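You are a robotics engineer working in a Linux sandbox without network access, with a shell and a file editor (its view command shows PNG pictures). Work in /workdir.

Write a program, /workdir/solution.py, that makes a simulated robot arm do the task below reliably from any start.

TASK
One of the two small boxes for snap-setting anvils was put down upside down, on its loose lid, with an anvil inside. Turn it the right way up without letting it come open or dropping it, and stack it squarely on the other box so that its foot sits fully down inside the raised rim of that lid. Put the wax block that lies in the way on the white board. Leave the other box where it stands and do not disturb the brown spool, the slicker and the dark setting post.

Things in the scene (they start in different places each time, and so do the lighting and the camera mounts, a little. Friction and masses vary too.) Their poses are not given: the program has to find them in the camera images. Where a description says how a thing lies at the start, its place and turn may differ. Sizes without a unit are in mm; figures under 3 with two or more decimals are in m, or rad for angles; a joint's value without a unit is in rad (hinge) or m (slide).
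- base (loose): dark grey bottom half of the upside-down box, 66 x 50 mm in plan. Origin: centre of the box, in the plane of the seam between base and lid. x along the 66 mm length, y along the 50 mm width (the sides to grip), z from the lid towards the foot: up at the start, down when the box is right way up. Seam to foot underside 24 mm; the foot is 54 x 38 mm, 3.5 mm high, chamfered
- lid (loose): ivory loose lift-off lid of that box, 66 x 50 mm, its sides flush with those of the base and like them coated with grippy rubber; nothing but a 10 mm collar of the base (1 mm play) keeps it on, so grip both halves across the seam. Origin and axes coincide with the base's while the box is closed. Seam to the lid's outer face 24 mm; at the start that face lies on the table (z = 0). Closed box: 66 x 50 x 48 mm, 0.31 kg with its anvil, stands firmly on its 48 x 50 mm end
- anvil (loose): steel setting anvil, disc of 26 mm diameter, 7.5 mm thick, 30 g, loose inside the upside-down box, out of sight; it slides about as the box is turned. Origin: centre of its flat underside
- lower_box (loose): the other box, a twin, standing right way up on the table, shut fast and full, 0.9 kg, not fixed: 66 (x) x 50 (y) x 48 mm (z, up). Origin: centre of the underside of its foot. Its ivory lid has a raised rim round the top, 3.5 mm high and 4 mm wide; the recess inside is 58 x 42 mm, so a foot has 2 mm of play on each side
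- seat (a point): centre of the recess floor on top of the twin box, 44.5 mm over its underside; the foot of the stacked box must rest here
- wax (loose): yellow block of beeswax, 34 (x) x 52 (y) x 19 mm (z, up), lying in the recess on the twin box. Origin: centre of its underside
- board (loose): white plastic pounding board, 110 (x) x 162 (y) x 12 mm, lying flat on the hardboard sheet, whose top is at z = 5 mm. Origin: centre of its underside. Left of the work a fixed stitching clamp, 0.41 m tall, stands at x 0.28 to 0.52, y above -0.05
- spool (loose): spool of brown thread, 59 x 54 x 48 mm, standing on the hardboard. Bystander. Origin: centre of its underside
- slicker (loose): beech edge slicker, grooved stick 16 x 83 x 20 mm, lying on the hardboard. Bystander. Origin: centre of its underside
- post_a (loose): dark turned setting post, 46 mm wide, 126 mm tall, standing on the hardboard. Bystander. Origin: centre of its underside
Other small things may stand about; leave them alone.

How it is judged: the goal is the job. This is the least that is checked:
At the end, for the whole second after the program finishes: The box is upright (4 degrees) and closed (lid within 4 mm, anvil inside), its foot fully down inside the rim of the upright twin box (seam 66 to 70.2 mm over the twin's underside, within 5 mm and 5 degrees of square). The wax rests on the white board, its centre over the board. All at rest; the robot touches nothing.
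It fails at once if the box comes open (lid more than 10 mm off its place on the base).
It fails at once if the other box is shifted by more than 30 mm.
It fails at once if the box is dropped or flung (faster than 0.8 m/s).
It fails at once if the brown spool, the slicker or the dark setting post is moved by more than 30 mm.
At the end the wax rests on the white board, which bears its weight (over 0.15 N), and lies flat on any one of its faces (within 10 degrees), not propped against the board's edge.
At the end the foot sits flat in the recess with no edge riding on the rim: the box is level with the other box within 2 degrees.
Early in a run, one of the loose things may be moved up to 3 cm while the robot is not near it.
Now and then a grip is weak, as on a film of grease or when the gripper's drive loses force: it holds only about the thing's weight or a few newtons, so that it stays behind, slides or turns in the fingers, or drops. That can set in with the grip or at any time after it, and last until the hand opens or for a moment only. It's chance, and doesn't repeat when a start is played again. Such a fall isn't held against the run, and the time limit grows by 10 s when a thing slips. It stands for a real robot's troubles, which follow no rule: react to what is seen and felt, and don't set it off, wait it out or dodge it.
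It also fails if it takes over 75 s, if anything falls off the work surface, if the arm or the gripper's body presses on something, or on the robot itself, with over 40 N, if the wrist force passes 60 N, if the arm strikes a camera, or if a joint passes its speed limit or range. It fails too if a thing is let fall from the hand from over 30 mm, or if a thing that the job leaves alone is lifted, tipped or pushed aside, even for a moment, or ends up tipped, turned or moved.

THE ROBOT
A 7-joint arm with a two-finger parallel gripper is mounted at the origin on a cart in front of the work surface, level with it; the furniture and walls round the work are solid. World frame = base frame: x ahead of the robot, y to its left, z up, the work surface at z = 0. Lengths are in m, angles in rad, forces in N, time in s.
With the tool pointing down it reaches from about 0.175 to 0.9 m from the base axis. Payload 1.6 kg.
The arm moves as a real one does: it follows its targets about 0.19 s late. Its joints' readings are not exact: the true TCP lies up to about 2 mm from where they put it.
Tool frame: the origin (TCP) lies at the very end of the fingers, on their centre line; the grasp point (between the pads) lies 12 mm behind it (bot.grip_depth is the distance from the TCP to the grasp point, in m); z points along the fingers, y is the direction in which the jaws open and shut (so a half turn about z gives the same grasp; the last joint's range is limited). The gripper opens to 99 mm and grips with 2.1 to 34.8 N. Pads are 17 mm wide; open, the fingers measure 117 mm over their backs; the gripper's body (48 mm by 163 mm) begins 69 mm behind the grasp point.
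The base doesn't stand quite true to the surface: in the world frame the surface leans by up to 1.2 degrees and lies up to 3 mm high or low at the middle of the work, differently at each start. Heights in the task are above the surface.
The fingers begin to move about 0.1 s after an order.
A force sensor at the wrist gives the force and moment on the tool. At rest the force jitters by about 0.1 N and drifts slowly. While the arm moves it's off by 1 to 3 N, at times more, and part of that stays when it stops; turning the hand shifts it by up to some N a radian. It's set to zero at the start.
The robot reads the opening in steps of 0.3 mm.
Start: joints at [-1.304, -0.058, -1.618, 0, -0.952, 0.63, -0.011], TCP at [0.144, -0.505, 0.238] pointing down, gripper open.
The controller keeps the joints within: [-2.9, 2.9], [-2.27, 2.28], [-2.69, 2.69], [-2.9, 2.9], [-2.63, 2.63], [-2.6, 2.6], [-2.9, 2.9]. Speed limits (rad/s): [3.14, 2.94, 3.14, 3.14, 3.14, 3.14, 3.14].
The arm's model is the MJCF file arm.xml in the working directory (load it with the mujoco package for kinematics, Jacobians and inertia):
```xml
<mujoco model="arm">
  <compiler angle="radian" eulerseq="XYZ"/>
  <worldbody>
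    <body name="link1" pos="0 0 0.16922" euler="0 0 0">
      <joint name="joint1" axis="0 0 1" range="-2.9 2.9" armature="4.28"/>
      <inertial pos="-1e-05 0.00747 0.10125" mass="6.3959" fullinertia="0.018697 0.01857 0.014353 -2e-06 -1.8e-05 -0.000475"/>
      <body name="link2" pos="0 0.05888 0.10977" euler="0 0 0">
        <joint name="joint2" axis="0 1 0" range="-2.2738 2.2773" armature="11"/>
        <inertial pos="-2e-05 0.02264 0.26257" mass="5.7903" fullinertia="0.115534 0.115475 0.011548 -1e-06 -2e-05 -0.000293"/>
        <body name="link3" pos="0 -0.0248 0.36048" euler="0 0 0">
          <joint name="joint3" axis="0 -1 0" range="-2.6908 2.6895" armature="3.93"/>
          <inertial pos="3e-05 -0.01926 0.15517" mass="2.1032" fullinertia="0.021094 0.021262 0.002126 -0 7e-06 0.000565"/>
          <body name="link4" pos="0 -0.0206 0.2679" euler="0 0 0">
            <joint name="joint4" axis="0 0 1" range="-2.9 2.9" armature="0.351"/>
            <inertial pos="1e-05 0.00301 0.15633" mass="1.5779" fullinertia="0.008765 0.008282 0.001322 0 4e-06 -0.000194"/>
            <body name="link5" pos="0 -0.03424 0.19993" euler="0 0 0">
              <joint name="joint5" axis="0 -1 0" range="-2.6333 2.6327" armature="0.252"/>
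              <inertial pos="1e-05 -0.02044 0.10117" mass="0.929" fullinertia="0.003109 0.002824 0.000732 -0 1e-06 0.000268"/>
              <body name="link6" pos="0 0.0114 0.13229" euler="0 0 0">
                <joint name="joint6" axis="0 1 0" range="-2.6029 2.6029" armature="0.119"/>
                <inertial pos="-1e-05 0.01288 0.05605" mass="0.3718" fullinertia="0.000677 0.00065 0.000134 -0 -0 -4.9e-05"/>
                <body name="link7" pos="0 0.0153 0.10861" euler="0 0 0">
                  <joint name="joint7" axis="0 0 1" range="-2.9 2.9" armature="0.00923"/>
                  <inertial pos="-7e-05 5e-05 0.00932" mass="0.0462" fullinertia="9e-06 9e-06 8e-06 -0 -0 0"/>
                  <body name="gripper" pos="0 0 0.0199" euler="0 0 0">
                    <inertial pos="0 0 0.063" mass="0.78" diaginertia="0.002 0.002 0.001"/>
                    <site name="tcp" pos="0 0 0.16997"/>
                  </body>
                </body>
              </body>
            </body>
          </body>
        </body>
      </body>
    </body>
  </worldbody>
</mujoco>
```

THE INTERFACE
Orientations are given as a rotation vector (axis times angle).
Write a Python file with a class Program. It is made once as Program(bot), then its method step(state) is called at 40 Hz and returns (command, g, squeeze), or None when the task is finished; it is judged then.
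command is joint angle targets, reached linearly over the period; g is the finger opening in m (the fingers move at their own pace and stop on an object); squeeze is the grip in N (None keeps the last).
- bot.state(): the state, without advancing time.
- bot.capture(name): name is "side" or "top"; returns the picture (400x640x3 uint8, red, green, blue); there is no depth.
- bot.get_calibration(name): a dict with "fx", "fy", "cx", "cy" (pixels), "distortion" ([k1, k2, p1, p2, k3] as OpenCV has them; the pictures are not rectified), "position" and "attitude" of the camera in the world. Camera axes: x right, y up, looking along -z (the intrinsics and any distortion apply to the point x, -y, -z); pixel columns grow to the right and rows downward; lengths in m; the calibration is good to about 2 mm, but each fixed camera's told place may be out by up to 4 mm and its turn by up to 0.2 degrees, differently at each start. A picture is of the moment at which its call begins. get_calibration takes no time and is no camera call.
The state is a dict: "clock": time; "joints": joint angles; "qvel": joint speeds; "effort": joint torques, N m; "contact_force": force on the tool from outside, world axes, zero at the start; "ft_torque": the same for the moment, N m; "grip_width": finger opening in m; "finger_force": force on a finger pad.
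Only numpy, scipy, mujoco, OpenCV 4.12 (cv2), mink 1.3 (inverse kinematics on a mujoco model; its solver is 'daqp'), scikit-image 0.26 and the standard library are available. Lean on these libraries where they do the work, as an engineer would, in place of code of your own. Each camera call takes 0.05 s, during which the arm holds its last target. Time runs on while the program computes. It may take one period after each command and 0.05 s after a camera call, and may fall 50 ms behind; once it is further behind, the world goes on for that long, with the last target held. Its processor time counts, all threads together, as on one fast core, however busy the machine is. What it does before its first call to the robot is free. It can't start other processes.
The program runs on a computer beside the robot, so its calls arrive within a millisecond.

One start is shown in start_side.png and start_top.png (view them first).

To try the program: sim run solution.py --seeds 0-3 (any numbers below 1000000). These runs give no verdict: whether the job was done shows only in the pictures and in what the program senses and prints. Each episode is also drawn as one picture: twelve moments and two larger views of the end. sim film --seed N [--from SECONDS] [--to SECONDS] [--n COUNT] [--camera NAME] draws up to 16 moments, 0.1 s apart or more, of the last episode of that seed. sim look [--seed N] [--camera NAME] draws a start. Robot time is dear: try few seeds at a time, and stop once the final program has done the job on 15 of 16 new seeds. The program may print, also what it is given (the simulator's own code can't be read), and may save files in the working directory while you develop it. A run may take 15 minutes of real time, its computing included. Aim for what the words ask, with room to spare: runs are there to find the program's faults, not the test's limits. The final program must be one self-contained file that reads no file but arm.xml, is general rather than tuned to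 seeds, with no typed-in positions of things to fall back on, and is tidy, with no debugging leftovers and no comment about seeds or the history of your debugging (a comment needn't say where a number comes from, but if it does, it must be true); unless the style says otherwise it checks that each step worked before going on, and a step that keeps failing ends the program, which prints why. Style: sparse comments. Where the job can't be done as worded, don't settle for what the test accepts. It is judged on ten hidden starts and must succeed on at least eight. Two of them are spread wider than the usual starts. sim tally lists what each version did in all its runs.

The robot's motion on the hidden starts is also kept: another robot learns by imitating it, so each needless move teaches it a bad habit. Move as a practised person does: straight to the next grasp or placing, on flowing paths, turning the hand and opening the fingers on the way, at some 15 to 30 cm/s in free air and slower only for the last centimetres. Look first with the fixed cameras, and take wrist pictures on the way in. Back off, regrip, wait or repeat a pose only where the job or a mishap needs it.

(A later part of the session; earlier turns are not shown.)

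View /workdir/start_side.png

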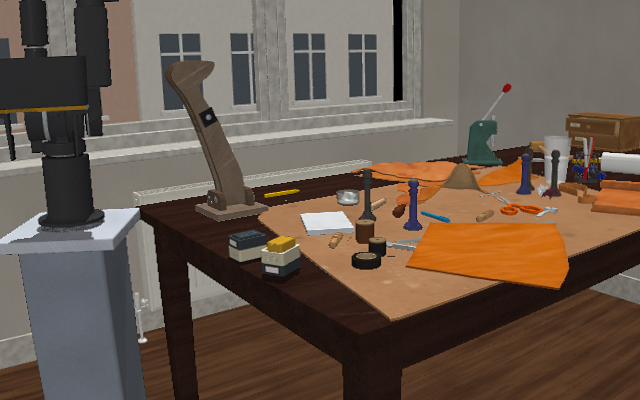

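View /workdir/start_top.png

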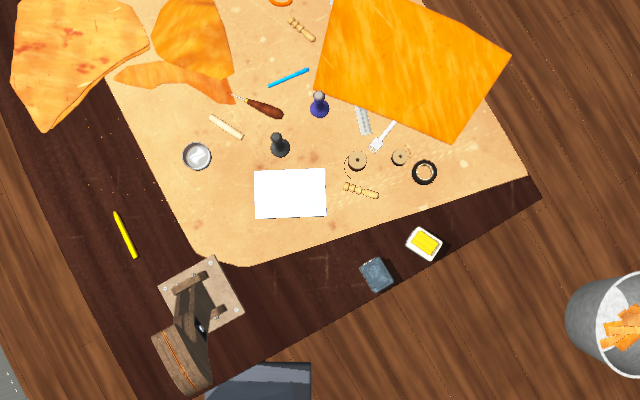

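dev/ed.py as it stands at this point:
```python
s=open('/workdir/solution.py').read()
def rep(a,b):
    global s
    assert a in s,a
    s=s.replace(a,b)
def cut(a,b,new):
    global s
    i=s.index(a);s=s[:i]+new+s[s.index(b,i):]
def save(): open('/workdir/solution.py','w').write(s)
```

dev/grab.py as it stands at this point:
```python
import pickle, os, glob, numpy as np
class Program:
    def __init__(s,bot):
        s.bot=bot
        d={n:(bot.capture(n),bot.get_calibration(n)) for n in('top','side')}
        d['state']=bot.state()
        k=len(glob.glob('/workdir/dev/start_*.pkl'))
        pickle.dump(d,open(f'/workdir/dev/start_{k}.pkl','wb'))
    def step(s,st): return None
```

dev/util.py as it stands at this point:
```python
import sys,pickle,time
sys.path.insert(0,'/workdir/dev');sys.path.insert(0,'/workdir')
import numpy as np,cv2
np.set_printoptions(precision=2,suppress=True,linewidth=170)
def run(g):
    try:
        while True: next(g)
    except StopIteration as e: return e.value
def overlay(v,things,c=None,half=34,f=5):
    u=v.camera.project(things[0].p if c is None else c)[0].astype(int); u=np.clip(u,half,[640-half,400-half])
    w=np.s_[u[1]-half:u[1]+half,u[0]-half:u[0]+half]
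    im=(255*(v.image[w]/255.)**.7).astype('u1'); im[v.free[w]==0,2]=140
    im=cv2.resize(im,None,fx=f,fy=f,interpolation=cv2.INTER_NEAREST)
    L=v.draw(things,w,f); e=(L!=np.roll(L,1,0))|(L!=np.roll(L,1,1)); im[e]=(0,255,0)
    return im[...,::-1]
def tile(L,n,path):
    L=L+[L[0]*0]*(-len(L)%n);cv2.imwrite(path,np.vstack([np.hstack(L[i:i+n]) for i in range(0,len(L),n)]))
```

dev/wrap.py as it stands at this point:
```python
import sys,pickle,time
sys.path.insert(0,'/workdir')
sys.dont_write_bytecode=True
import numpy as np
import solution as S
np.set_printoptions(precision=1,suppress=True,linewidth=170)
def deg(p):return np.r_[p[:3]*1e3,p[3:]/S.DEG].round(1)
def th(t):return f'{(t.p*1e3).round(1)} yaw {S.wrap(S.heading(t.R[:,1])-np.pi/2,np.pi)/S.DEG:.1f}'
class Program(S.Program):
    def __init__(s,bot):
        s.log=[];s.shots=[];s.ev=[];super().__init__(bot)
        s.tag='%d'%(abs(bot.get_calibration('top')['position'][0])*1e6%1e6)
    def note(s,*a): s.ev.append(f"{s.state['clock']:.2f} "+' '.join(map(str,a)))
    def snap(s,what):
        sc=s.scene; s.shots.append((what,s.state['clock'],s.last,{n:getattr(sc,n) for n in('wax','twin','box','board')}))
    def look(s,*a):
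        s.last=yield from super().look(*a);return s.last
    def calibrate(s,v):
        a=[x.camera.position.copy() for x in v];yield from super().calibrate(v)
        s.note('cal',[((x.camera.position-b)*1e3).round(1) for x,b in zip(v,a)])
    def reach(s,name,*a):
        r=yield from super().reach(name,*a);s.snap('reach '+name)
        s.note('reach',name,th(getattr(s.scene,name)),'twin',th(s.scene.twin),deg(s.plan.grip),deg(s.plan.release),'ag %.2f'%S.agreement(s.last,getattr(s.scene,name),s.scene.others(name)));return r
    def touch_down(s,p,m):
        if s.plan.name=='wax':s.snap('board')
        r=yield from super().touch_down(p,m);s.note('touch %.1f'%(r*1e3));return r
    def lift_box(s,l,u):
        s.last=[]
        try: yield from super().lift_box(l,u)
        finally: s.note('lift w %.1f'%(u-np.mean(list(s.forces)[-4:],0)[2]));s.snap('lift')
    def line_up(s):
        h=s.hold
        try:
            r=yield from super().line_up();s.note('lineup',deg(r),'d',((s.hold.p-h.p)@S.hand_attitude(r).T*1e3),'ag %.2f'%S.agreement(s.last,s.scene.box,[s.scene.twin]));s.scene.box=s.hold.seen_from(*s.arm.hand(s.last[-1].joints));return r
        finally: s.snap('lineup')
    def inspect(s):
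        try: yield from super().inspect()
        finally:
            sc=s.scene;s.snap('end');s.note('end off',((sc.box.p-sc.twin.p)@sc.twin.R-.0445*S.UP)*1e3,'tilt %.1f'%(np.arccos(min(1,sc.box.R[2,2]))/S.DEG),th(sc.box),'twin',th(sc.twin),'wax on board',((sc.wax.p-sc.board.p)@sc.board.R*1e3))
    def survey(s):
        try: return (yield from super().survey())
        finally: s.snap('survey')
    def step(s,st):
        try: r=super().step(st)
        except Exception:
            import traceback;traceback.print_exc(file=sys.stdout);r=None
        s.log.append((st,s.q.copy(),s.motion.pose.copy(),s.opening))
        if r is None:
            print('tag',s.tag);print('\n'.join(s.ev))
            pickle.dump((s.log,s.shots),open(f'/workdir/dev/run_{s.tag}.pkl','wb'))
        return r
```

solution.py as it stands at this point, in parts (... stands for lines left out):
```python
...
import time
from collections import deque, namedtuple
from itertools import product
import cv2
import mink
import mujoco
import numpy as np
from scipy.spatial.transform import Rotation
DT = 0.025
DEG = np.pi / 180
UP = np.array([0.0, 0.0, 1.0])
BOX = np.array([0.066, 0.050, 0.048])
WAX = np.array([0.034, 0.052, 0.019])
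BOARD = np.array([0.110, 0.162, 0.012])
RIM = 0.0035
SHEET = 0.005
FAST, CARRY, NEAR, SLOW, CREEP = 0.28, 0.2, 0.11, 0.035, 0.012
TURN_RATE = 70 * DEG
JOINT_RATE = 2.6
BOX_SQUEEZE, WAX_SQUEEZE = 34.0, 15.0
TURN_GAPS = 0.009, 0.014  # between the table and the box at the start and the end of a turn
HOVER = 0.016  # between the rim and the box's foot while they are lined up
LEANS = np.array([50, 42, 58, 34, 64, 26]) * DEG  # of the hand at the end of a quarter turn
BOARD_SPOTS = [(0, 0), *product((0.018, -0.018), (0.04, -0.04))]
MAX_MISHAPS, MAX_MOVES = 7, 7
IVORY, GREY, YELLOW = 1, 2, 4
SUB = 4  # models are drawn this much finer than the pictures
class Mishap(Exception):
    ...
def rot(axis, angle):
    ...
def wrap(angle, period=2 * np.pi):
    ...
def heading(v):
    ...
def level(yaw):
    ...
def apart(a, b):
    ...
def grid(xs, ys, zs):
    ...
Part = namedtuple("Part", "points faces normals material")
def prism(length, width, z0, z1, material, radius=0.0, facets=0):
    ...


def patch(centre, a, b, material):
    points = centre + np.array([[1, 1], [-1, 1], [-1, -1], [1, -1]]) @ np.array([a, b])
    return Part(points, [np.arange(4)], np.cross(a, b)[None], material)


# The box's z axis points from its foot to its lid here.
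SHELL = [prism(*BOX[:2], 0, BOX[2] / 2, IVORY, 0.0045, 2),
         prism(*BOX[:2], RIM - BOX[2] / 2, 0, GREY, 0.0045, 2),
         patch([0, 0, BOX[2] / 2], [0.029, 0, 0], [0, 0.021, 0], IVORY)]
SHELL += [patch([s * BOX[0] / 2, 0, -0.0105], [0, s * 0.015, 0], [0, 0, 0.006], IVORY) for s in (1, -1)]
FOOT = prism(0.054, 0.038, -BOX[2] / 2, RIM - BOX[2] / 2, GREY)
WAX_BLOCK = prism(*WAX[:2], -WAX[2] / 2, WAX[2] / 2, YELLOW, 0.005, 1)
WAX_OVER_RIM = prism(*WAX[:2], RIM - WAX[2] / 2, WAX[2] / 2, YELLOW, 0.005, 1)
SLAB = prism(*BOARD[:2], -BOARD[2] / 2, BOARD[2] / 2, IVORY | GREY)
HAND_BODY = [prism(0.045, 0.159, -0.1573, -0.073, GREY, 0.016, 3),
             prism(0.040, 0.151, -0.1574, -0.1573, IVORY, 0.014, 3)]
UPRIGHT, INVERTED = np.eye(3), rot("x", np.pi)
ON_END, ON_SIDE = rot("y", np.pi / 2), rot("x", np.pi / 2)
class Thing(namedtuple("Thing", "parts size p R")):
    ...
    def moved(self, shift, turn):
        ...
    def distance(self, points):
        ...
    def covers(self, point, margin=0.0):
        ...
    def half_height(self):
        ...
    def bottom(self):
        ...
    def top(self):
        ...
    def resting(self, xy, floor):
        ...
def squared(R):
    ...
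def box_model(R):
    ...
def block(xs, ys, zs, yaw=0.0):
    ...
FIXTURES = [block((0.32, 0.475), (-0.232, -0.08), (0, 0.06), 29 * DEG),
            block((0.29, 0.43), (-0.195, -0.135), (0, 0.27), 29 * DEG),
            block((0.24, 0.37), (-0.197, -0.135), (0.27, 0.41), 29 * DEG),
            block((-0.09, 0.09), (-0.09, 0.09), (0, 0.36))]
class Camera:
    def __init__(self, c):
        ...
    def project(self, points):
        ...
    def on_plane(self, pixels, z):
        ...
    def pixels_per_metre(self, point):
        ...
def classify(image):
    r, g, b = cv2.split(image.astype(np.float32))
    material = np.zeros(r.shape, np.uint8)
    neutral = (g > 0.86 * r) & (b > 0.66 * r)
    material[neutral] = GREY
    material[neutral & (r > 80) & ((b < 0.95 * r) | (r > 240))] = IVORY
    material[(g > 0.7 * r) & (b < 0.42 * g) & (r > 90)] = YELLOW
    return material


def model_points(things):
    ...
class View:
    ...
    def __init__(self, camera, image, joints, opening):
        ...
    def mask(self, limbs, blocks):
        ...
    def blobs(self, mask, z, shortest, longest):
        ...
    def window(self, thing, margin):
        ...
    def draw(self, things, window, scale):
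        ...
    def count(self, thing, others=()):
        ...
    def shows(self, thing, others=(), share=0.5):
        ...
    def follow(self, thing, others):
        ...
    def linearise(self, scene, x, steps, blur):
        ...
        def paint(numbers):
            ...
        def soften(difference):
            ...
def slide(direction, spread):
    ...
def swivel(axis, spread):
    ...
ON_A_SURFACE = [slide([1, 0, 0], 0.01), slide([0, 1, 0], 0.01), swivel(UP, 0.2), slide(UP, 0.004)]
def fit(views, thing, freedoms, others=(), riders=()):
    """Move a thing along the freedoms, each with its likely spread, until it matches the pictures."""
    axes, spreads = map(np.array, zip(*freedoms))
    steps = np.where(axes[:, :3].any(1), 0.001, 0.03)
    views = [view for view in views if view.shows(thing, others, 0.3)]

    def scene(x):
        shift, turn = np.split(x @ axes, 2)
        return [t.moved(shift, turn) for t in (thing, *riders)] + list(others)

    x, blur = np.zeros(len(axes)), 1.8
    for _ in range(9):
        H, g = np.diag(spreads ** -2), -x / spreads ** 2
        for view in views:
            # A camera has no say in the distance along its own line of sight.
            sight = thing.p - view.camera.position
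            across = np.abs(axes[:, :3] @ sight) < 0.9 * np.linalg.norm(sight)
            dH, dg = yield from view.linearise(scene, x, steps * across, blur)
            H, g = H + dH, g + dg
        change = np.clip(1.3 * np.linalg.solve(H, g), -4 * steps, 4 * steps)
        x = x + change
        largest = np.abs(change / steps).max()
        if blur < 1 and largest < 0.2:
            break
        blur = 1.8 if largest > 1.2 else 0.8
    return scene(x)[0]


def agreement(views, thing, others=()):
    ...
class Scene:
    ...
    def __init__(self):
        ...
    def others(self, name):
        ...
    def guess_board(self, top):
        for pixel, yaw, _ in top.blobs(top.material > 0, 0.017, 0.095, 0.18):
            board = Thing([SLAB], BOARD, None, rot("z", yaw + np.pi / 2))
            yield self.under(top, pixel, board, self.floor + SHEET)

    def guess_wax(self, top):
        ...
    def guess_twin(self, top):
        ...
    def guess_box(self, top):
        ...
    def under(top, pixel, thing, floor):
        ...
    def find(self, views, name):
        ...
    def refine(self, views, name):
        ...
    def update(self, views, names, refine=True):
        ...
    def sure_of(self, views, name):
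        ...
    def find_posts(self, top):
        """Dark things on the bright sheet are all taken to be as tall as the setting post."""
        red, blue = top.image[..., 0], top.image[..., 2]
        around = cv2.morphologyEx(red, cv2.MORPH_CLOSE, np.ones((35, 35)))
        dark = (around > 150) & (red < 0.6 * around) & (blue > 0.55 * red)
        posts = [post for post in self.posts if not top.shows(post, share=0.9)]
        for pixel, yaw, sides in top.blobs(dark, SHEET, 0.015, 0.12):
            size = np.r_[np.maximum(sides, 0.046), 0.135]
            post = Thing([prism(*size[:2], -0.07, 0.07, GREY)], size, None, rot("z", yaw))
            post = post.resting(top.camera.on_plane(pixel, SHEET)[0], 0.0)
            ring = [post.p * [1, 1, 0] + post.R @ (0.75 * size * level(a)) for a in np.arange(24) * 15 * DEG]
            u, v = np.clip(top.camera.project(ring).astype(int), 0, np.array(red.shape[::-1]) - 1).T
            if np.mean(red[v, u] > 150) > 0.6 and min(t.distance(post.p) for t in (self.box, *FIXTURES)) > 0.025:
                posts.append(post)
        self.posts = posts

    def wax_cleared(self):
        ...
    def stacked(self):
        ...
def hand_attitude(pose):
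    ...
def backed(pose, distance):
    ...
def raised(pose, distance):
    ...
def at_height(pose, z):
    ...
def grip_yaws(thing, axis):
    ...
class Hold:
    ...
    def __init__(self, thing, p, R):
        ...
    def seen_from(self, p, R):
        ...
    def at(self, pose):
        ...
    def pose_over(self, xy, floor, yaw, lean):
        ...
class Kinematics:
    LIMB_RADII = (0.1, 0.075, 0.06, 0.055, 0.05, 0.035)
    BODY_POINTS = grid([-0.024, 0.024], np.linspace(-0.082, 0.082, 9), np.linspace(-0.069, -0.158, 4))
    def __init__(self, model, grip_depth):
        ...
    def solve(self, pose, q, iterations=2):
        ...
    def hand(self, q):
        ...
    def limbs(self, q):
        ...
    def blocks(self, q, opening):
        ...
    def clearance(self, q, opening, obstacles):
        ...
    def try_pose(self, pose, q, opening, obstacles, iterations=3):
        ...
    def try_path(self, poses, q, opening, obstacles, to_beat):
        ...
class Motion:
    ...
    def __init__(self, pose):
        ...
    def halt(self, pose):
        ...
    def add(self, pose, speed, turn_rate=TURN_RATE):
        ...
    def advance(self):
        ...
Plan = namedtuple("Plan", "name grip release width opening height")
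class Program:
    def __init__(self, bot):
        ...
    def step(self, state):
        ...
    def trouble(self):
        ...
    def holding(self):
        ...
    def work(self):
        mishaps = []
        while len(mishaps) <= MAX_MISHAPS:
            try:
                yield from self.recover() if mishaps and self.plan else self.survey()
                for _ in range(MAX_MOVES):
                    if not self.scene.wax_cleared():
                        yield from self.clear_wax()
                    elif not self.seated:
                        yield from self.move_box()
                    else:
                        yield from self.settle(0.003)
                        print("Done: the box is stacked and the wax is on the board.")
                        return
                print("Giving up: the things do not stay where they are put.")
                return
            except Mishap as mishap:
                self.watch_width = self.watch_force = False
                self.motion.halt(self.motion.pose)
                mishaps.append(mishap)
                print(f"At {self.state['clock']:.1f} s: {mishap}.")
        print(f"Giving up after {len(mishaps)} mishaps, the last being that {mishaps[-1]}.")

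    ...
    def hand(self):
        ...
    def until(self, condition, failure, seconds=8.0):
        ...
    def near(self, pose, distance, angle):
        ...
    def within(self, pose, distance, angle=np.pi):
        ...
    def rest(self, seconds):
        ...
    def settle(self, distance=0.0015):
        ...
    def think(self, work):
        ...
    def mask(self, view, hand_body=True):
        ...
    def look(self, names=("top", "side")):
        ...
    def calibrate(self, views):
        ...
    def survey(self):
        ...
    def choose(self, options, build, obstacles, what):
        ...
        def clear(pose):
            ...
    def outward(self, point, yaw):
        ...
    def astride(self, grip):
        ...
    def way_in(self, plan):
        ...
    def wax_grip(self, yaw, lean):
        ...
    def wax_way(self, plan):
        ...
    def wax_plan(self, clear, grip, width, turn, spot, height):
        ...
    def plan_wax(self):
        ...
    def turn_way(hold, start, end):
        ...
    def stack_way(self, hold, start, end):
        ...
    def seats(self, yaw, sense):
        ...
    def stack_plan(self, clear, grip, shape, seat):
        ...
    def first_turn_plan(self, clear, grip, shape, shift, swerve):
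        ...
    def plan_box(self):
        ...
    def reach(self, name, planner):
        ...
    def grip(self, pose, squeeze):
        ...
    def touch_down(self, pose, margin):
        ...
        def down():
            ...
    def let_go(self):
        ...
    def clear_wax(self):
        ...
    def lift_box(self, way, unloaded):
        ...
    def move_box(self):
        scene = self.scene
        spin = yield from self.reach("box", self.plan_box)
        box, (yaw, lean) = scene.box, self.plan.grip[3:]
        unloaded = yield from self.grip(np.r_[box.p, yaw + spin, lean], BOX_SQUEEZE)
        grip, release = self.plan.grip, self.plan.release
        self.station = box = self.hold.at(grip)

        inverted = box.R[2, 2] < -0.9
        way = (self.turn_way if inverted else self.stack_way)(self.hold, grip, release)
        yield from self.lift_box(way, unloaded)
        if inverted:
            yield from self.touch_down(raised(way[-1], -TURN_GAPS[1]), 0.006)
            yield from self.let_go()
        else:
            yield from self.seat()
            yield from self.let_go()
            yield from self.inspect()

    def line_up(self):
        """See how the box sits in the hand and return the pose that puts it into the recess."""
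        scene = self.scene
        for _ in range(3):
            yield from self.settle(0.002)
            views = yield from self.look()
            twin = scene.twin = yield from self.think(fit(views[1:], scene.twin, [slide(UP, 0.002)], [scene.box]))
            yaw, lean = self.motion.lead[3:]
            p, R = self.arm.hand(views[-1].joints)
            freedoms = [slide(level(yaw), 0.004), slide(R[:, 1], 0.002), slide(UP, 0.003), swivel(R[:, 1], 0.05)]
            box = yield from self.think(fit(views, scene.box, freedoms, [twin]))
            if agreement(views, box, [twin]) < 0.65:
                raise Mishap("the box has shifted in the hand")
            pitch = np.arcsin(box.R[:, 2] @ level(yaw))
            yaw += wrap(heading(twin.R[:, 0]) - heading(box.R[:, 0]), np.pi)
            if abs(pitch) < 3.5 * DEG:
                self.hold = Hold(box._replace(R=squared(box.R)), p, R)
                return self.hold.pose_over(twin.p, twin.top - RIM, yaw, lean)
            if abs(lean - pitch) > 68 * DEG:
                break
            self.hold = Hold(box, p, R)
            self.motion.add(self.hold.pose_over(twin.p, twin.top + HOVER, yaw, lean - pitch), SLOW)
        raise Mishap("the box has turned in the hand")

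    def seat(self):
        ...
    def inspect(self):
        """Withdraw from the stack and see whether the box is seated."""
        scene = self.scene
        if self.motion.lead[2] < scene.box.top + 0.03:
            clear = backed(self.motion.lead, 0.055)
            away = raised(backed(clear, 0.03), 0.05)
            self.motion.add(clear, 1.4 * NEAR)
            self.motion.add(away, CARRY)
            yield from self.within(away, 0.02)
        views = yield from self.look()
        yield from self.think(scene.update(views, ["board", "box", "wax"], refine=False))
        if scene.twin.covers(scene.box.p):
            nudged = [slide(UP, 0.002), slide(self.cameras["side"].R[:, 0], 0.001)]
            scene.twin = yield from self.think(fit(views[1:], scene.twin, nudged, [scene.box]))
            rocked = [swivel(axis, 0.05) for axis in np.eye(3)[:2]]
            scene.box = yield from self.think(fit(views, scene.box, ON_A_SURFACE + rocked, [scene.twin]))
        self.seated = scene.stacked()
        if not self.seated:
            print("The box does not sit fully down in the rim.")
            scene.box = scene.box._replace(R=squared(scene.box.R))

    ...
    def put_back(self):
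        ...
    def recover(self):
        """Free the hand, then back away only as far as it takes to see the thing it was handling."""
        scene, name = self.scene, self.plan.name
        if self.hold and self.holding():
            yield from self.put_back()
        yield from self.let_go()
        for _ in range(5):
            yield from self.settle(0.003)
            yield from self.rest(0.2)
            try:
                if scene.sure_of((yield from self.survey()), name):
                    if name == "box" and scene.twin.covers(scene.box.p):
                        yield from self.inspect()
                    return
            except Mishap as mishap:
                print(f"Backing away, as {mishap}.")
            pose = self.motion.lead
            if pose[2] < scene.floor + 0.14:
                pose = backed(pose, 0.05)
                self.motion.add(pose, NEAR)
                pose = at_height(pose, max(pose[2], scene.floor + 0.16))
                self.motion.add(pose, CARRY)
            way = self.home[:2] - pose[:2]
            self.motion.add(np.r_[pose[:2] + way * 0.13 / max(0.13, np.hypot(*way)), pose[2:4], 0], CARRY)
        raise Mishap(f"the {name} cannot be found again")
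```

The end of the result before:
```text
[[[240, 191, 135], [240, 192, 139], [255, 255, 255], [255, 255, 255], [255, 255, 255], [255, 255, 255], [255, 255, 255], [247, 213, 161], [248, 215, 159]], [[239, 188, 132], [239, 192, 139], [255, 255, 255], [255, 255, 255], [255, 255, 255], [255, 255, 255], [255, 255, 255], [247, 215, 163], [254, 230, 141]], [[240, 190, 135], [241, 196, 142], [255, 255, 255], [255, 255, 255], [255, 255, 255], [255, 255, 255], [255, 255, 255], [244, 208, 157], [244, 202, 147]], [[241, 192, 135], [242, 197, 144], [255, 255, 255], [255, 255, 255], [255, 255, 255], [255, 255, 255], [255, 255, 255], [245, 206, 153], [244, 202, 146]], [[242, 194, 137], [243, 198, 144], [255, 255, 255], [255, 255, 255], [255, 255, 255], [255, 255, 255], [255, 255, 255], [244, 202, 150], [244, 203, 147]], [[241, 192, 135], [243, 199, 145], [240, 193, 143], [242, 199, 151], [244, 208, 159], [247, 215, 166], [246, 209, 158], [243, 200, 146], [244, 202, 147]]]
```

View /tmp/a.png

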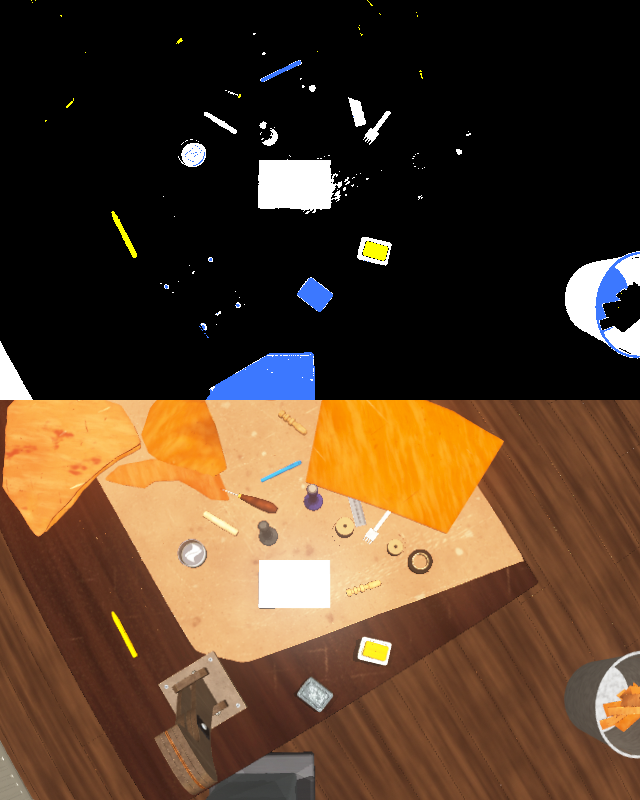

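```bash
cd /workdir/dev; python - <<'E'
from ed import *
rep("(b > 0.66 * r)","(b > np.maximum(0.66 * r, r - 58))")
rep('''        for pixel, yaw, _ in top.blobs(top.material > 0, 0.017, 0.095, 0.18):
            board = Thing([SLAB], BOARD, None, rot("z", yaw + np.pi / 2))
            yield self.under(top, pixel, board, self.floor + SHEET)
''','''        red, blue = top.image[..., 0], top.image[..., 2]
        for mask in (top.material > 0, (red > 160) & (blue > 0.88 * red)):
            for pixel, yaw, _ in top.blobs(mask, 0.017, 0.095, 0.18):
                board = Thing([SLAB], BOARD, None, rot("z", yaw + np.pi / 2))
                yield self.under(top, pixel, board, self.floor + SHEET)
''')
cut("            # A camera has no say","            H, g = H + dH",'''            # A camera has no say in shifts along its line of sight, or in turns across it.
            sight = (thing.p - view.camera.position) / np.linalg.norm(thing.p - view.camera.position)
            seen = np.where(shifts, np.abs(axes[:, :3] @ sight) < 0.9, np.abs(axes[:, 3:] @ sight) > 0.35)
            dH, dg = yield from view.linearise(scene, x, steps * seen, blur)
''')
rep("    steps = np.where(axes[:, :3].any(1), 0.001, 0.03)\n    views = [view for view in views if view.shows(thing, others, 0.3)]","    shifts = axes[:, :3].any(1)\n    steps = np.where(shifts, 0.001, 0.03)\n    views = [view for view in views if view.shows(thing, others, 0.2)]")
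rep("SHELL = [prism(*BOX[:2], 0,","SHELL = [prism(*BOX[:2] + 0.0008, 0,")
rep("# The box's z axis points from its foot to its lid here.","# The box's z axis points from its foot to its lid here. The bright lid looks a little larger than it is.")
cut("            freedoms = [slide(level(yaw), 0.004)","            if abs(lean - pitch)",'''            freedoms = [slide(level(yaw), 0.004), slide(R[:, 1], 0.002), slide(UP, 0.003)]
            box = yield from self.think(fit(views, scene.box, freedoms, [twin]))
            tilted = yield from self.think(fit(views[1:], box, [swivel(R[:, 1], 0.1), slide(UP, 0.003)], [twin]))
            if tilted.R[2, 2] < np.cos(4.5 * DEG):
                box = yield from self.think(fit(views, tilted, freedoms + [swivel(R[:, 1], 0.1)], [twin]))
            if agreement(views, box, [twin]) < 0.65:
                raise Mishap("the box has shifted in the hand")
            pitch = np.arcsin(box.R[:, 2] @ level(yaw))
            yaw += wrap(heading(twin.R[:, 0]) - heading(box.R[:, 0]), np.pi)
            if abs(pitch) < 4.5 * DEG:
                self.hold = Hold(box._replace(R=squared(box.R)), p, R)
                return self.hold.pose_over(twin.p, twin.top - RIM, yaw, lean)
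''')
rep("-TURN_GAPS[1]), 0.006)","-TURN_GAPS[1]), 0.007)")
rep('''            rocked = [swivel(axis, 0.05) for axis in np.eye(3)[:2]]
''','''            rocked = [swivel(np.cross(UP, self.cameras["side"].R[:, 0]), 0.05)]
''')
rep("                yield from self.recover() if mishaps and self.plan else self.survey()\n","                yield from self.recover() if mishaps else self.survey()\n")
rep('''        scene, name = self.scene, self.plan.name
        if self.hold and''','''        if self.plan is None:
            yield from self.rest(0.5)
            yield from self.survey()
            return
        scene, name = self.scene, self.plan.name
        if self.hold and''')
save()
E
sed -i 's/pickle.dump((s.log,s.shots)/pickle.dump((s.log,s.shots[:22])/' wrap.py
sed -i "s/k=len(glob.*/k=int(d['top'][1]['position'][0]*1e6)/" grab.py; cd ..; sim run dev/grab.py --seeds 100-139 | grep -c ran
sed -i "s/^for k in range(len(glob.*/for k in sorted(int(f[10:-4]) for f in glob.glob('dev\/start_*pkl')):/" dev/off.py; python dev/off.py | paste - - | awk '{$1=$1};1' | cut -c1-230
python - <<'E'
import sys;sys.path.insert(0,'dev')
from util import *
from solution import *
# end-check statistics on saved runs
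import glob
for f in glob.glob('dev/run_*pkl'):
    try: log,shots=pickle.load(open(f,'rb'))
    except Exception: continue
    for what,t,views,sc in shots:
        if what=='end':
            b=sc['box'];b=b._replace(R=squared(b.R));tw=sc['twin'];X=views[1].camera.R[:,0]
            tw=run(fit(views[1:],tw,[slide(UP,.002),slide(X,.001)],[b]));b=run(fit(views,b,ON_A_SURFACE+[swivel(np.cross(UP,X),.05)],[tw]))
            print(f,((b.p-tw.p)@tw.R-.0445*UP)*1e3,round(np.arccos(min(1,b.R[2,2]))/DEG,1))
E
```

```text
40
0 [0.07 0.02 0.1 0.21] [0.82 0.82 0.89 0.95] [0.82 0.85 0.92 0.97] z [0.11 2.14 5.25] 2 [ 554. -455. 65. -102. 25.] [ 653. 4. 38. -102. 25.] 0.1 [ 452. -273. 24. -131. -32.] [ 477. -316. 33. -131. 58.] 0.07
1 [0.02 0.01 0.03 0.2 ] [0.82 0.74 0.83 0.95] [0.83 0.77 0.86 0.95] z [-1.37 -0.98 -0.3 ] 2 [ 467. -241. 65. -130. 25.] [ 597. -56. 38. -130. 25.] 0.1 [ 529. -429. 24. -107. -40.] [ 529. -429. 33. -107. 50.] 0.07
2 [0.02 0.01 0.03 0.18] [0.69 0.64 0.72 0.95] [0.69 0.64 0.9 0.96] z [ 0.29 -7.95 -4.85] 1 [ 437. -226. 65. -147. 25.] [ 684. -124. 38. -147. 25.] 0.1 [ 524. -437. 24. -120. -40.] [ 524. -437. 33. -120. 50.] 0.07
3 [0.02 0.01 0.03 0.21] [0.81 0.78 0.9 0.96] [0.85 0.83 0.89 0.97] z [-2. -0.84 3.2 ] 2 [ 543. -423. 65. -137. 25.] [ 638. -159. 38. -137. 25.] 0.1 [ 500. -339. 24. -160. -40.] [ 500. -339. 33. -160. 50.] 0.07
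4 [0.02 0.01 0.03 0.14] [0.8 0.83 0.81 0.96] [0.82 0.84 0.86 0.97] z [ 0.88 -2.28 3.76] 2 [ 495. -219. 65. -147. 25.] [ 670. -108. 38. -147. 25.] 0.1 [ 521. -435. 24. -130. -40.] [ 521. -435. 33. -130. 50.] 0.07
5 [0.02 0.02 0.03 0.18] [0.78 0.74 0.83 0.97] [0.82 0.83 0.88 0.98] z [2.69 4.67 3.11] 2 [ 509. -378. 65. -145. 25.] [ 604. -41. 38. -145. 25.] 0.1 [ 489. -267. 24. -152. -40.] [ 489. -267. 33. -152. 50.] 0.07
6 [0.02 0.01 0.2 0.2 ] [0.85 0.66 0.78 0.94] [0.83 0.86 0.89 0.95] z [5.3 7.5 3.73] 2 [ 528. -422. 65. -139. 25.] [ 711. -124. 38. -139. 25.] 0.1 [ 421. -178. 24. -125. 48.] [ 466. -278. 33. -150. -42.] 0.07
7 [0.02 0.01 0.07 0.19] [0.81 0.82 0.86 0.96] [0.8 0.79 0.88 0.97] z [ 1.62 -1.68 1.71] 2 [ 480. -206. 65. -119. 25.] [ 641. -149. 38. -119. 25.] 0.1 [ 484. -326. 24. -122. -26.] [ 484. -326. 33. -122. 64.] 0.07
8 [0.02 0.03 0.03 0.21] [0.74 0.72 0.77 0.95] [0.74 0.68 0.8 0.95] z [ 6.78 2.15 -1.98] 2 [ 438. -182. 65. -106. 25.] [ 642. -43. 38. -106. 25.] 0.1 [ 513. -372. 24. -116. -40.] [ 513. -372. 33. -116. 50.] 0.07
9 [0.02 0.03 0.18 0.13] [0.75 0.72 0.78 0.96] [0.77 0.82 0.79 0.98] z [-0.84 -0.71 -3.87] 2 [ 503. -369. 65. -106. 25.] [ 610. -127. 38. -106. 25.] 0.1 [ 420. -223. 24. -117. 56.] [ 445. -267. 33. -142. -34.] 0.07
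10 [0.02 0.01 0.05 0.18] [0.7 0.7 0.77 0.95] [0.74 0.82 0.87 0.97] z [5.33 7.32 5.14] 2 [ 513. -350. 65. -116. 25.] [ 640. -101. 38. -116. 25.] 0.1 [ 465. -243. 24. -134. -26.] [ 465. -243. 33. -134. 64.] 0.07
11 [0.02 0.01 0.03 0.19] [0.79 0.78 0.89 0.96] [0.77 0.81 0.9 0.95] z [ 1.15 -0.14 0.41] 1 [ 546. -449. 65. -125. 25.] [ 699. -134. 38. -125. 25.] 0.1 [ 481. -282. 24. -149. -40.] [ 481. -282. 33. -149. 50.] 0.07
12 [0.02 0.01 0.03 0.23] [0.77 0.77 0.85 0.95] [0.78 0.81 0.87 0.96] z [-1.84 0.12 -1.82] 2 [ 468. -164. 65. -139. 25.] [ 608. -47. 38. -139. 25.] 0.1 [ 509. -375. 24. -117. -40.] [ 509. -375. 33. -117. 50.] 0.07
13 [0.02 0.01 0.03 0.19] [0.75 0.75 0.83 0.97] [0.8 0.87 0.91 0.97] z [5.55 3.53 2. ] 2 [ 446. -170. 65. -123. 25.] [ 657. -99. 38. -123. 25.] 0.1 [ 514. -369. 24. -116. -40.] [ 514. -369. 33. -116. 50.] 0.07
14 [0.02 0.01 0.03 0.24] [0.73 0.66 0.86 0.91] [0.81 0.8 0.92 0.92] z [-4.78 -3.43 -4.57] 2 [ 496. -274. 65. -122. 25.] [ 673. -170. 38. -122. 25.] 0.1 [ 531. -408. 24. -116. -40.] [ 531. -408. 33. -116. 50.] 0.07
15 [0.02 0.02 0.03 0.17] [0.78 0.81 0.82 0.96] [0.79 0.86 0.9 0.96] z [2.07 4.15 1.25] 2 [ 450. -190. 65. -90. 25.] [ 618. -211. 38. -90. 25.] 0.1 [ 529. -403. 24. -109. -40.] [ 529. -403. 33. -109. 50.] 0.07
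16 [0.02 0.01 0.29 0.21] [0.74 0.62 0.85 0.97] [0.85 0.81 0.91 0.98] z [-6.79 -3.66 -1.68] 2 [ 524. -437. 65. -120. 25.] [ 683. -125. 38. -120. 25.] 0.1 [ 456. -223. 24. -125. 48.] [ 456. -223. 33. -150. -42.] 0.07
17 [0.02 0.01 0.21 0.21] [0.73 0.67 0.82 0.96] [0.82 0.88 0.9 0.98] z [-7.82 -4.25 -3.94] 1 [ 527. -392. 65. -117. 25.] [ 673. -172. 38. -117. 25.] 0.1 [ 386. -170. 24. -153. 48.] [ 446. -262. 33. -153. -42.] 0.07
18 [0.02 0.01 0.03 0.2 ] [0.82 0.83 0.87 0.91] [0.82 0.82 0.89 0.92] z [1.05 1.8 5.38] 2 [ 439. -257. 65. -136. 25.] [ 659. -124. 38. -136. 25.] 0.1 [ 530. -375. 24. -128. -40.] [ 530. -375. 33. -128. 50.] 0.07
19 [0.02 0.02 0.25 0.18] [0.81 0.8 0.84 0.95] [0.8 0.73 0.87 0.97] z [ 1.46 0.49 -4.21] 2 [ 503. -317. 65. -130. 25.] [ 616. -98. 38. -130. 25.] 0.1 [ 475. -146. 24. -139. 48.] [ 484. -195. 33. -164. -42.] 0.07
20 [0.02 0.01 0.03 0.27] [0.78 0.74 0.84 0.96] [0.83 0.88 0.86 0.96] z [-3.9 1.07 -4.24] 2 [ 427. -228. 65. -120. 25.] [ 604. -164. 38. -120. 25.] 0.1 [ 533. -453. 24. -121. -40.] [ 533. -453. 33. -121. 50.] 0.07
21 [0.02 0.01 0.03 0.23] [0.78 0.74 0.81 0.97] [0.84 0.88 0.9 0.97] z [-5.32 -5.59 -1.62] 2 [ 479. -290. 65. -147. 25.] [ 654. -199. 38. -147. 25.] 0.1 [ 533. -402. 24. -136. -40.] [ 533. -402. 33. -136. 50.] 0.07
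22 [0.02 0.01 0.03 0.15] [0.77 0.77 0.81 0.97] [0.78 0.86 0.89 0.97] z [ 2.48 3.23 -0.54] 1 [ 475. -290. 65. -114. 25.] [ 676. -75. 38. -114. 25.] 0.1 [ 536. -412. 24. -117. -40.] [ 536. -412. 33. -117. 50.] 0.07
23 [0.02 0.01 0.03 0.22] [0.86 0.6 0.84 0.95] [0.85 0.78 0.89 0.96] z [5.39 4.12 4.36] 2 [ 538. -403. 65. -143. 25.] [ 650. -240. 38. -143. 25.] 0.1 [ 455. -292. 24. -148. -40.] [ 455. -292. 33. -148. 50.] 0.07
461114 [0.02 0.01 0.08 0.25] [0.74 0.7 0.79 0.96] [0.85 0.87 0.94 0.96] z [-7.04 -6.84 -1.16] 2 [ 398. -169. 65. -122. 25.] [ 683. -86. 38. -122. 25.] 0.1 [ 503. -352. 24. -112. -32.] [ 479. -308. 33. -112. 58.] 0.07
464688 [0.02 0.03 0.03 0.25] [0.73 0.62 0.8 0.97] [0.8 0.77 0.87 0.97] z [-5. -6.01 -1.56] 2 [ 436. -199. 65. -112. 25.] [ 652. -144. 38. -112. 25.] 0.1 [ 525. -401. 24. -125. -40.] [ 525. -401. 33. -125. 50.] 0.07
465217 [0.02 0.01 0.06 0.22] [0.8 0.83 0.85 0.94] [0.8 0.86 0.87 0.96] z [1.4 3.34 7.74] 2 [ 526. -455. 65. -114. 25.] [ 681. -216. 38. -114. 25.] 0.1 [ 521. -323. 24. -119. -32.] [ 521. -323. 33. -94. 58.] 0.07
465970 [0.02 0.02 0.03 0.25] [0.69 0.65 0.78 0.94] [0.74 0.72 0.88 0.95] z [-3.08 -4.72 -5.55] 2 [ 435. -155. 65. -121. 25.] [ 633. -154. 38. -121. 25.] 0.1 [ 538. -417. 24. -104. -40.] [ 538. -417. 33. -104. 50.] 0.07
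474894 [0.02 0.01 0.14 0.24] [0.71 0.66 0.76 0.95] [0.84 0.79 0.92 0.97] z [-4.99 -8.57 -5.26] 2 [ 520. -426. 65. -136. 25.] [ 679. -178. 38. -136. 25.] 0.1 [ 407. -161. 24. -136. 40.] [ 452. -262. 33. -161. -50.] 0.07
479566 [0.02 0.02 0.27 0.15] [0.76 0.75 0.83 0.97] [0.73 0.83 0.87 0.97] z [-1.06 -0.88 -0.8 ] 2 [ 510. -337. 65. -132. 25.] [ 668. -126. 38. -132. 25.] 0.1 [ 465. -160. 24. -109. 48.] [ 478. -208. 33. -159. -42.] 0.07
479678 [0.02 0.01 0.03 0.22] [0.78 0.75 0.75 0.93] [0.8 0.81 0.87 0.94] z [1.6 6.85 6.43] 2 [ 433. -176. 65. -115. 25.] [ 648. -235. 38. -115. 25.] 0.1 [ 515. -357. 24. -127. -40.] [ 515. -357. 33. -127. 50.] 0.07
480271 [0.02 0.02 0.11 0.21] [0.83 0.83 0.89 0.97] [0.83 0.91 0.93 0.97] z [-1.72 -1.46 2.23] 2 [ 398. -174. 65. -124. 25.] [ 667. -90. 38. -124. 25.] 0.1 [ 491. -317. 24. -115. -26.] [ 491. -317. 33. -115. 64.] 0.07
481255 [0.02 0.01 0.03 0.17] [0.83 0.86 0.91 0.96] [0.84 0.89 0.92 0.97] z [0.05 1.47 2.04] 2 [ 525. -422. 65. -126. 25.] [ 642. -190. 38. -126. 25.] 0.1 [ 493. -296. 24. -133. -40.] [ 493. -296. 33. -133. 50.] 0.07
483461 [0.02 0.02 0.08 0.17] [0.79 0.74 0.85 0.95] [0.8 0.73 0.86 0.96] z [-2.35 -1.97 -2.48] 2 [ 553. -456. 65. -129. 25.] [ 598. -90. 38. -129. 25.] 0.1 [ 471. -252. 24. -129. -26.] [ 471. -252. 33. -129. 64.] 0.07
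484778 [0.02 0.01 0.03 0.27] [0.78 0.73 0.8 0.88] [0.75 0.7 0.83 0.88] z [3.62 3.21 6.27] 2 [ 433. -262. 65. -116. 25.] [ 635. -226. 38. -116. 25.] 0.1 [ 508. -377. 24. -115. -40.] [ 508. -377. 33. -115. 50.] 0.07
485215 [0.02 0.01 0.09 0.16] [0.8 0.77 0.82 0.96] [0.8 0.76 0.84 0.96] z [ 0.53 -0.33 2.05] 2 [ 429. -240. 65. -132. 25.] [ 613. -95. 38. -132. 25.] 0.1 [ 515. -367. 24. -95. -32.] [ 515. -367. 33. -120. 58.] 0.07
485633 [0.02 0.01 0.27 0.18] [0.83 0.86 0.88 0.96] [0.83 0.88 0.89 0.97] z [-0.26 1.49 2.37] 2 [ 512. -344. 65. -133. 25.] [ 685. -215. 38. -133. 25.] 0.1 [ 456. -221. 24. -150. 56.] [ 456. -221. 33. -150. -34.] 0.07
490882 [0.02 0.01 0.08 0.19] [0.83 0.87 0.92 0.96] [0.83 0.89 0.92 0.96] z [-0.36 -0.58 -2.16] 2 [ 529. -420. 65. -128. 25.] [ 647. -200. 38. -128. 25.] 0.1 [ 485. -219. 24. -142. -32.] [ 497. -267. 33. -142. 58.] 0.07
494872 [0.02 0.02 0.03 0.21] [0.78 0.74 0.89 0.95] [0.81 0.87 0.89 0.97] z [-0.75 -0.62 -2.78] 2 [ 552. -435. 65. -106. 25.] [ 656. -210. 38. -106. 25.] 0.1 [ 520. -321. 24. -143. -40.] [ 520. -321. 33. -143. 50.] 0.07
495390 [0.02 0.01 0.47 0.19] [0.76 0.6 0.8 0.95] [0.84 0.81 0.87 0.95] z [6.82 3.5 2.25] 2 [ 527. -448. 65. -122. 25.] [ 603. -162. 38. -122. 25.] 0.1 [ 421. -181. 24. -89. 40.] [ 462. -283. 33. -139. -50.] 0.07
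497159 [0.02 0.01 0.21 0.16] [0.76 0.71 0.86 0.94] [0.79 0.75 0.87 0.95] z [ 0.25 -1.37 -2.84] 2 [ 546. -443. 65. -92. 25.] [ 617. -192. 38. -92. 25.] 0.1 [ 439. -247. 24. 61. 26.] [ 439. -247. 33. 61. -64.] 0.07
497983 [0.02 0.01 0.04 0.31] [0.77 0.69 0.75 0.94] [0.79 0.74 0.87 0.95] z [7.94 7.23 5.19] 2 [ 477. -233. 65. -115. 25.] [ 602. -64. 38. -115. 25.] 0.1 [ 509. -370. 24. -89. -32.] [ 509. -370. 33. -89. 58.] 0.07
499234 [0.02 0.02 0.27 0.18] [0.8 0.82 0.87 0.97] [0.82 0.9 0.94 0.97] z [-2.4 -3.05 -1.3 ] 2 [ 543. -394. 65. -110. 25.] [ 615. -82. 38. -110. 25.] 0.1 [ 392. -163. 24. -107. 56.] [ 453. -254. 33. -132. -34.] 0.07
499711 [0.02 0.03 0.15 0.2 ] [0.82 0.87 0.87 0.97] [0.82 0.87 0.89 0.97] z [-0.55 2.24 0.03] 2 [ 504. -341. 65. -115. 25.] [ 640. -33. 38. -115. 25.] 0.1 [ 444. -130. 24. -129. 56.] [ 458. -178. 33. -154. -34.] 0.07
500314 [0.02 0.02 0.03 0.2 ] [0.76 0.68 0.82 0.94] [0.77 0.7 0.86 0.94] z [ 0.57 -4.73 0. ] 2 [ 436. -178. 65. -89. 25.] [ 698. -157. 38. -89. 25.] 0.1 [ 503. -368. 24. -142. -40.] [ 503. -368. 33. -142. 50.] 0.07
500997 [0.02 0.01 0.03 0.15] [0.85 0.83 0.84 0.98] [0.85 0.83 0.85 0.98] z [-0.72 -1.47 -0.17] 2 [ 493. -252. 65. -125. 25.] [ 666. -214. 38. -125. 25.] 0.1 [ 525. -390. 24. -115. -40.] [ 525. -390. 33. -115. 50.] 0.07
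501634 [0.02 0.02 0.03 0.21] [0.76 0.78 0.83 0.97] [0.8 0.8 0.87 0.97] z [-5.54 -3.35 -1.42] 2 [ 523. -409. 65. -124. 25.] [ 658. -273. 38. -124. 25.] 0.1 [ 477. -282. 24. -152. -40.] [ 477. -282. 33. -152. 50.] 0.07
502827 [0.02 0.01 0.14 0.18] [0.79 0.79 0.84 0.95] [0.84 0.92 0.93 0.97] z [-3.87 -4.6 -6.1 ] 2 [ 489. -324. 65. -103. 25.] [ 678. -184. 38. -103. 25.] 0.1 [ 416. -195. 24. 55. -40.] [ 416. -195. 33. 5. 50.] 0.07
504759 [0.02 0.02 0.35 0.14] [0.84 0.87 0.9 0.95] [0.84 0.81 0.91 0.97] z [0.6 1.04 3.32] 2 [ 485. -316. 65. -125. 25.] [ 689. -171. 38. -125. 25.] 0.1 [ 395. -152. 24. -109. 40.] [ 419. -196. 33. -159. -50.] 0.07
505001 [0.02 0.01 0.03 0.23] [0.79 0.75 0.88 0.96] [0.86 0.87 0.93 0.97] z [4.73 2.32 4.78] 2 [ 474. -280. 65. -152. 25.] [ 653. -181. 38. -152. 25.] 0.1 [ 548. -432. 24. -122. -40.] [ 548. -432. 33. -122. 50.] 0.07
506418 [0.02 0.01 0.03 0.15] [0.79 0.72 0.85 0.96] [0.8 0.8 0.87 0.96] z [-1.02 1.3 -0.74] 2 [ 465. -251. 65. -131. 25.] [ 643. -189. 38. -131. 25.] 0.1 [ 519. -447. 24. -112. -40.] [ 519. -447. 33. -112. 50.] 0.07
508932 [0.02 0.02 0.03 0.16] [0.8 0.84 0.89 0.97] [0.81 0.87 0.91 0.97] z [-1.43 0.1 1.63] 2 [ 549. -415. 65. -137. 25.] [ 619. -105. 38. -137. 25.] 0.1 [ 484. -329. 24. -149. -40.] [ 484. -329. 33. -149. 50.] 0.07
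509595 [0.02 0.01 0.22 0.18] [0.76 0.67 0.86 0.95] [0.72 0.69 0.86 0.96] z [ 1.6 -0.3 -3.24] 2 [ 538. -394. 65. -141. 25.] [ 662. -134. 38. -141. 25.] 0.1 [ 430. -243. 24. -114. 40.] [ 459. -283. 33. -139. -50.] 0.07
509849 [0.02 0.01 0.09 0.18] [0.82 0.85 0.8 0.96] [0.82 0.87 0.82 0.97] z [-1.61 -1.25 -3.03] 2 [ 526. -379. 65. -100. 25.] [ 673. -169. 38. -100. 25.] 0.1 [ 489. -222. 24. -117. 56.] [ 489. -222. 33. -142. -34.] 0.07
511739 [0.02 0.01 0.03 0.25] [0.79 0.76 0.82 0.96] [0.81 0.9 0.92 0.98] z [-3.87 -4.67 -6.02] 2 [ 417. -228. 65. -103. 25.] [ 667. -118. 38. -103. 25.] 0.1 [ 513. -341. 24. -131. -40.] [ 513. -341. 33. -131. 50.] 0.07
515762 [0.02 0.01 0.14 0.2 ] [0.67 0.63 0.77 0.93] [0.67 0.64 0.73 0.97] z [-0.37 1.37 -9.57] 2 [ 506. -360. 65. -118. 25.] [ 656. -186. 38. -118. 25.] 0.1 [ 437. -213. 24. -116. 64.] [ 437. -213. 33. -141. -26.] 0.07
516425 [0.02 0.02 0.24 0.17] [0.78 0.72 0.88 0.95] [0.81 0.81 0.89 0.96] z [ 3.13 -0.73 -2.61] 2 [ 526. -450. 65. -108. 25.] [ 634. -112. 38. -108. 25.] 0.1 [ 432. -188. 24. -119. 48.] [ 469. -291. 33. -144. -42.] 0.07
519396 [0.02 0.02 0.09 0.25] [0.8 0.81 0.87 0.96] [0.8 0.81 0.89 0.97] z [-0.74 1.05 4.53] 2 [ 533. -420. 65. -131. 25.] [ 674. -70. 38. -131. 25.] 0.1 [ 439. -264. 24. -131. -32.] [ 466. -306. 33. -131. 58.] 0.07
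519753 [0.02 0.01 0.16 0.2 ] [0.79 0.6 0.78 0.93] [0.83 0.71 0.85 0.95] z [6.95 5.62 5.09] 2 [ 518. -372. 65. -102. 25.] [ 649. -195. 38. -102. 25.] 0.1 [ 436. -172. 24. 55. -40.] [ 436. -172. 33. 5. 50.] 0.07
524075 [0.02 0.02 0.09 0.25] [0.78 0.78 0.76 0.92] [0.79 0.79 0.79 0.96] z [-1.43 -2.56 -5.87] 2 [ 545. -449. 65. -130. 25.] [ 639. -42. 38. -130. 25.] 0.1 [ 483. -315. 24. -105. -26.] [ 483. -315. 33. -130. 64.] 0.07
526406 [0.02 0.01 0.23 0.21] [0.76 0.71 0.76 0.9 ] [0.77 0.74 0.78 0.91] z [1.82 2.91 2.98] 2 [ 543. -387. 65. -134. 25.] [ 681. -209. 38. -134. 25.] 0.1 [ 445. -180. 24. -111. 56.] [ 492. -279. 33. -136. -34.] 0.07
526660 [0.02 0.01 0.03 0.2 ] [0.78 0.77 0.84 0.9 ] [0.8 0.8 0.85 0.9 ] z [3.51 2.23 0.13] 2 [ 453. -228. 65. -126. 25.] [ 689. -191. 38. -126. 25.] 0.1 [ 491. -344. 24. -134. -40.] [ 491. -344. 33. -134. 50.] 0.07
533275 [0.02 0.03 0.03 0.18] [0.75 0.68 0.82 0.95] [0.79 0.85 0.89 0.96] z [6.54 3.47 5.33] 2 [ 438. -149. 65. -97. 25.] [ 625. -139. 38. -97. 25.] 0.1 [ 497. -355. 24. -122. -40.] [ 497. -355. 33. -122. 50.] 0.07
539564 [0.02 0.01 0.18 0.19] [0.84 0.88 0.91 0.96] [0.84 0.89 0.91 0.98] z [-1.8 1.09 -2.66] 2 [ 498. -360. 65. -148. 25.] [ 659. -140. 38. -148. 25.] 0.1 [ 416. -201. 24. -122. 56.] [ 439. -245. 33. -147. -34.] 0.07
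dev/run_496050.pkl [ 1.23 -1.74 -0.22] 0.3
dev/run_453711.pkl [ 1.94  0.1  -0.48] 1.7
dev/run_510195.pkl [-2.73 -2.49  0.25] 0.0
dev/run_516017.pkl [-0.06 -0.96 -0.36] 0.9
dev/run_488061.pkl [-2.11  0.41 -0.14] 0.3
dev/run_458894.pkl [-1.32 -0.43 -0.22] 1.2
dev/run_458894.pkl [ 0.21 -0.2  -0.29] 1.1
dev/run_501075.pkl [ 1.39 -0.71  0.1 ] 0.7
dev/run_533151.pkl [-0.72 -0.97 -0.36] 1.0
dev/run_510085.pkl [-2.45 -0.72  0.01] 1.1
```

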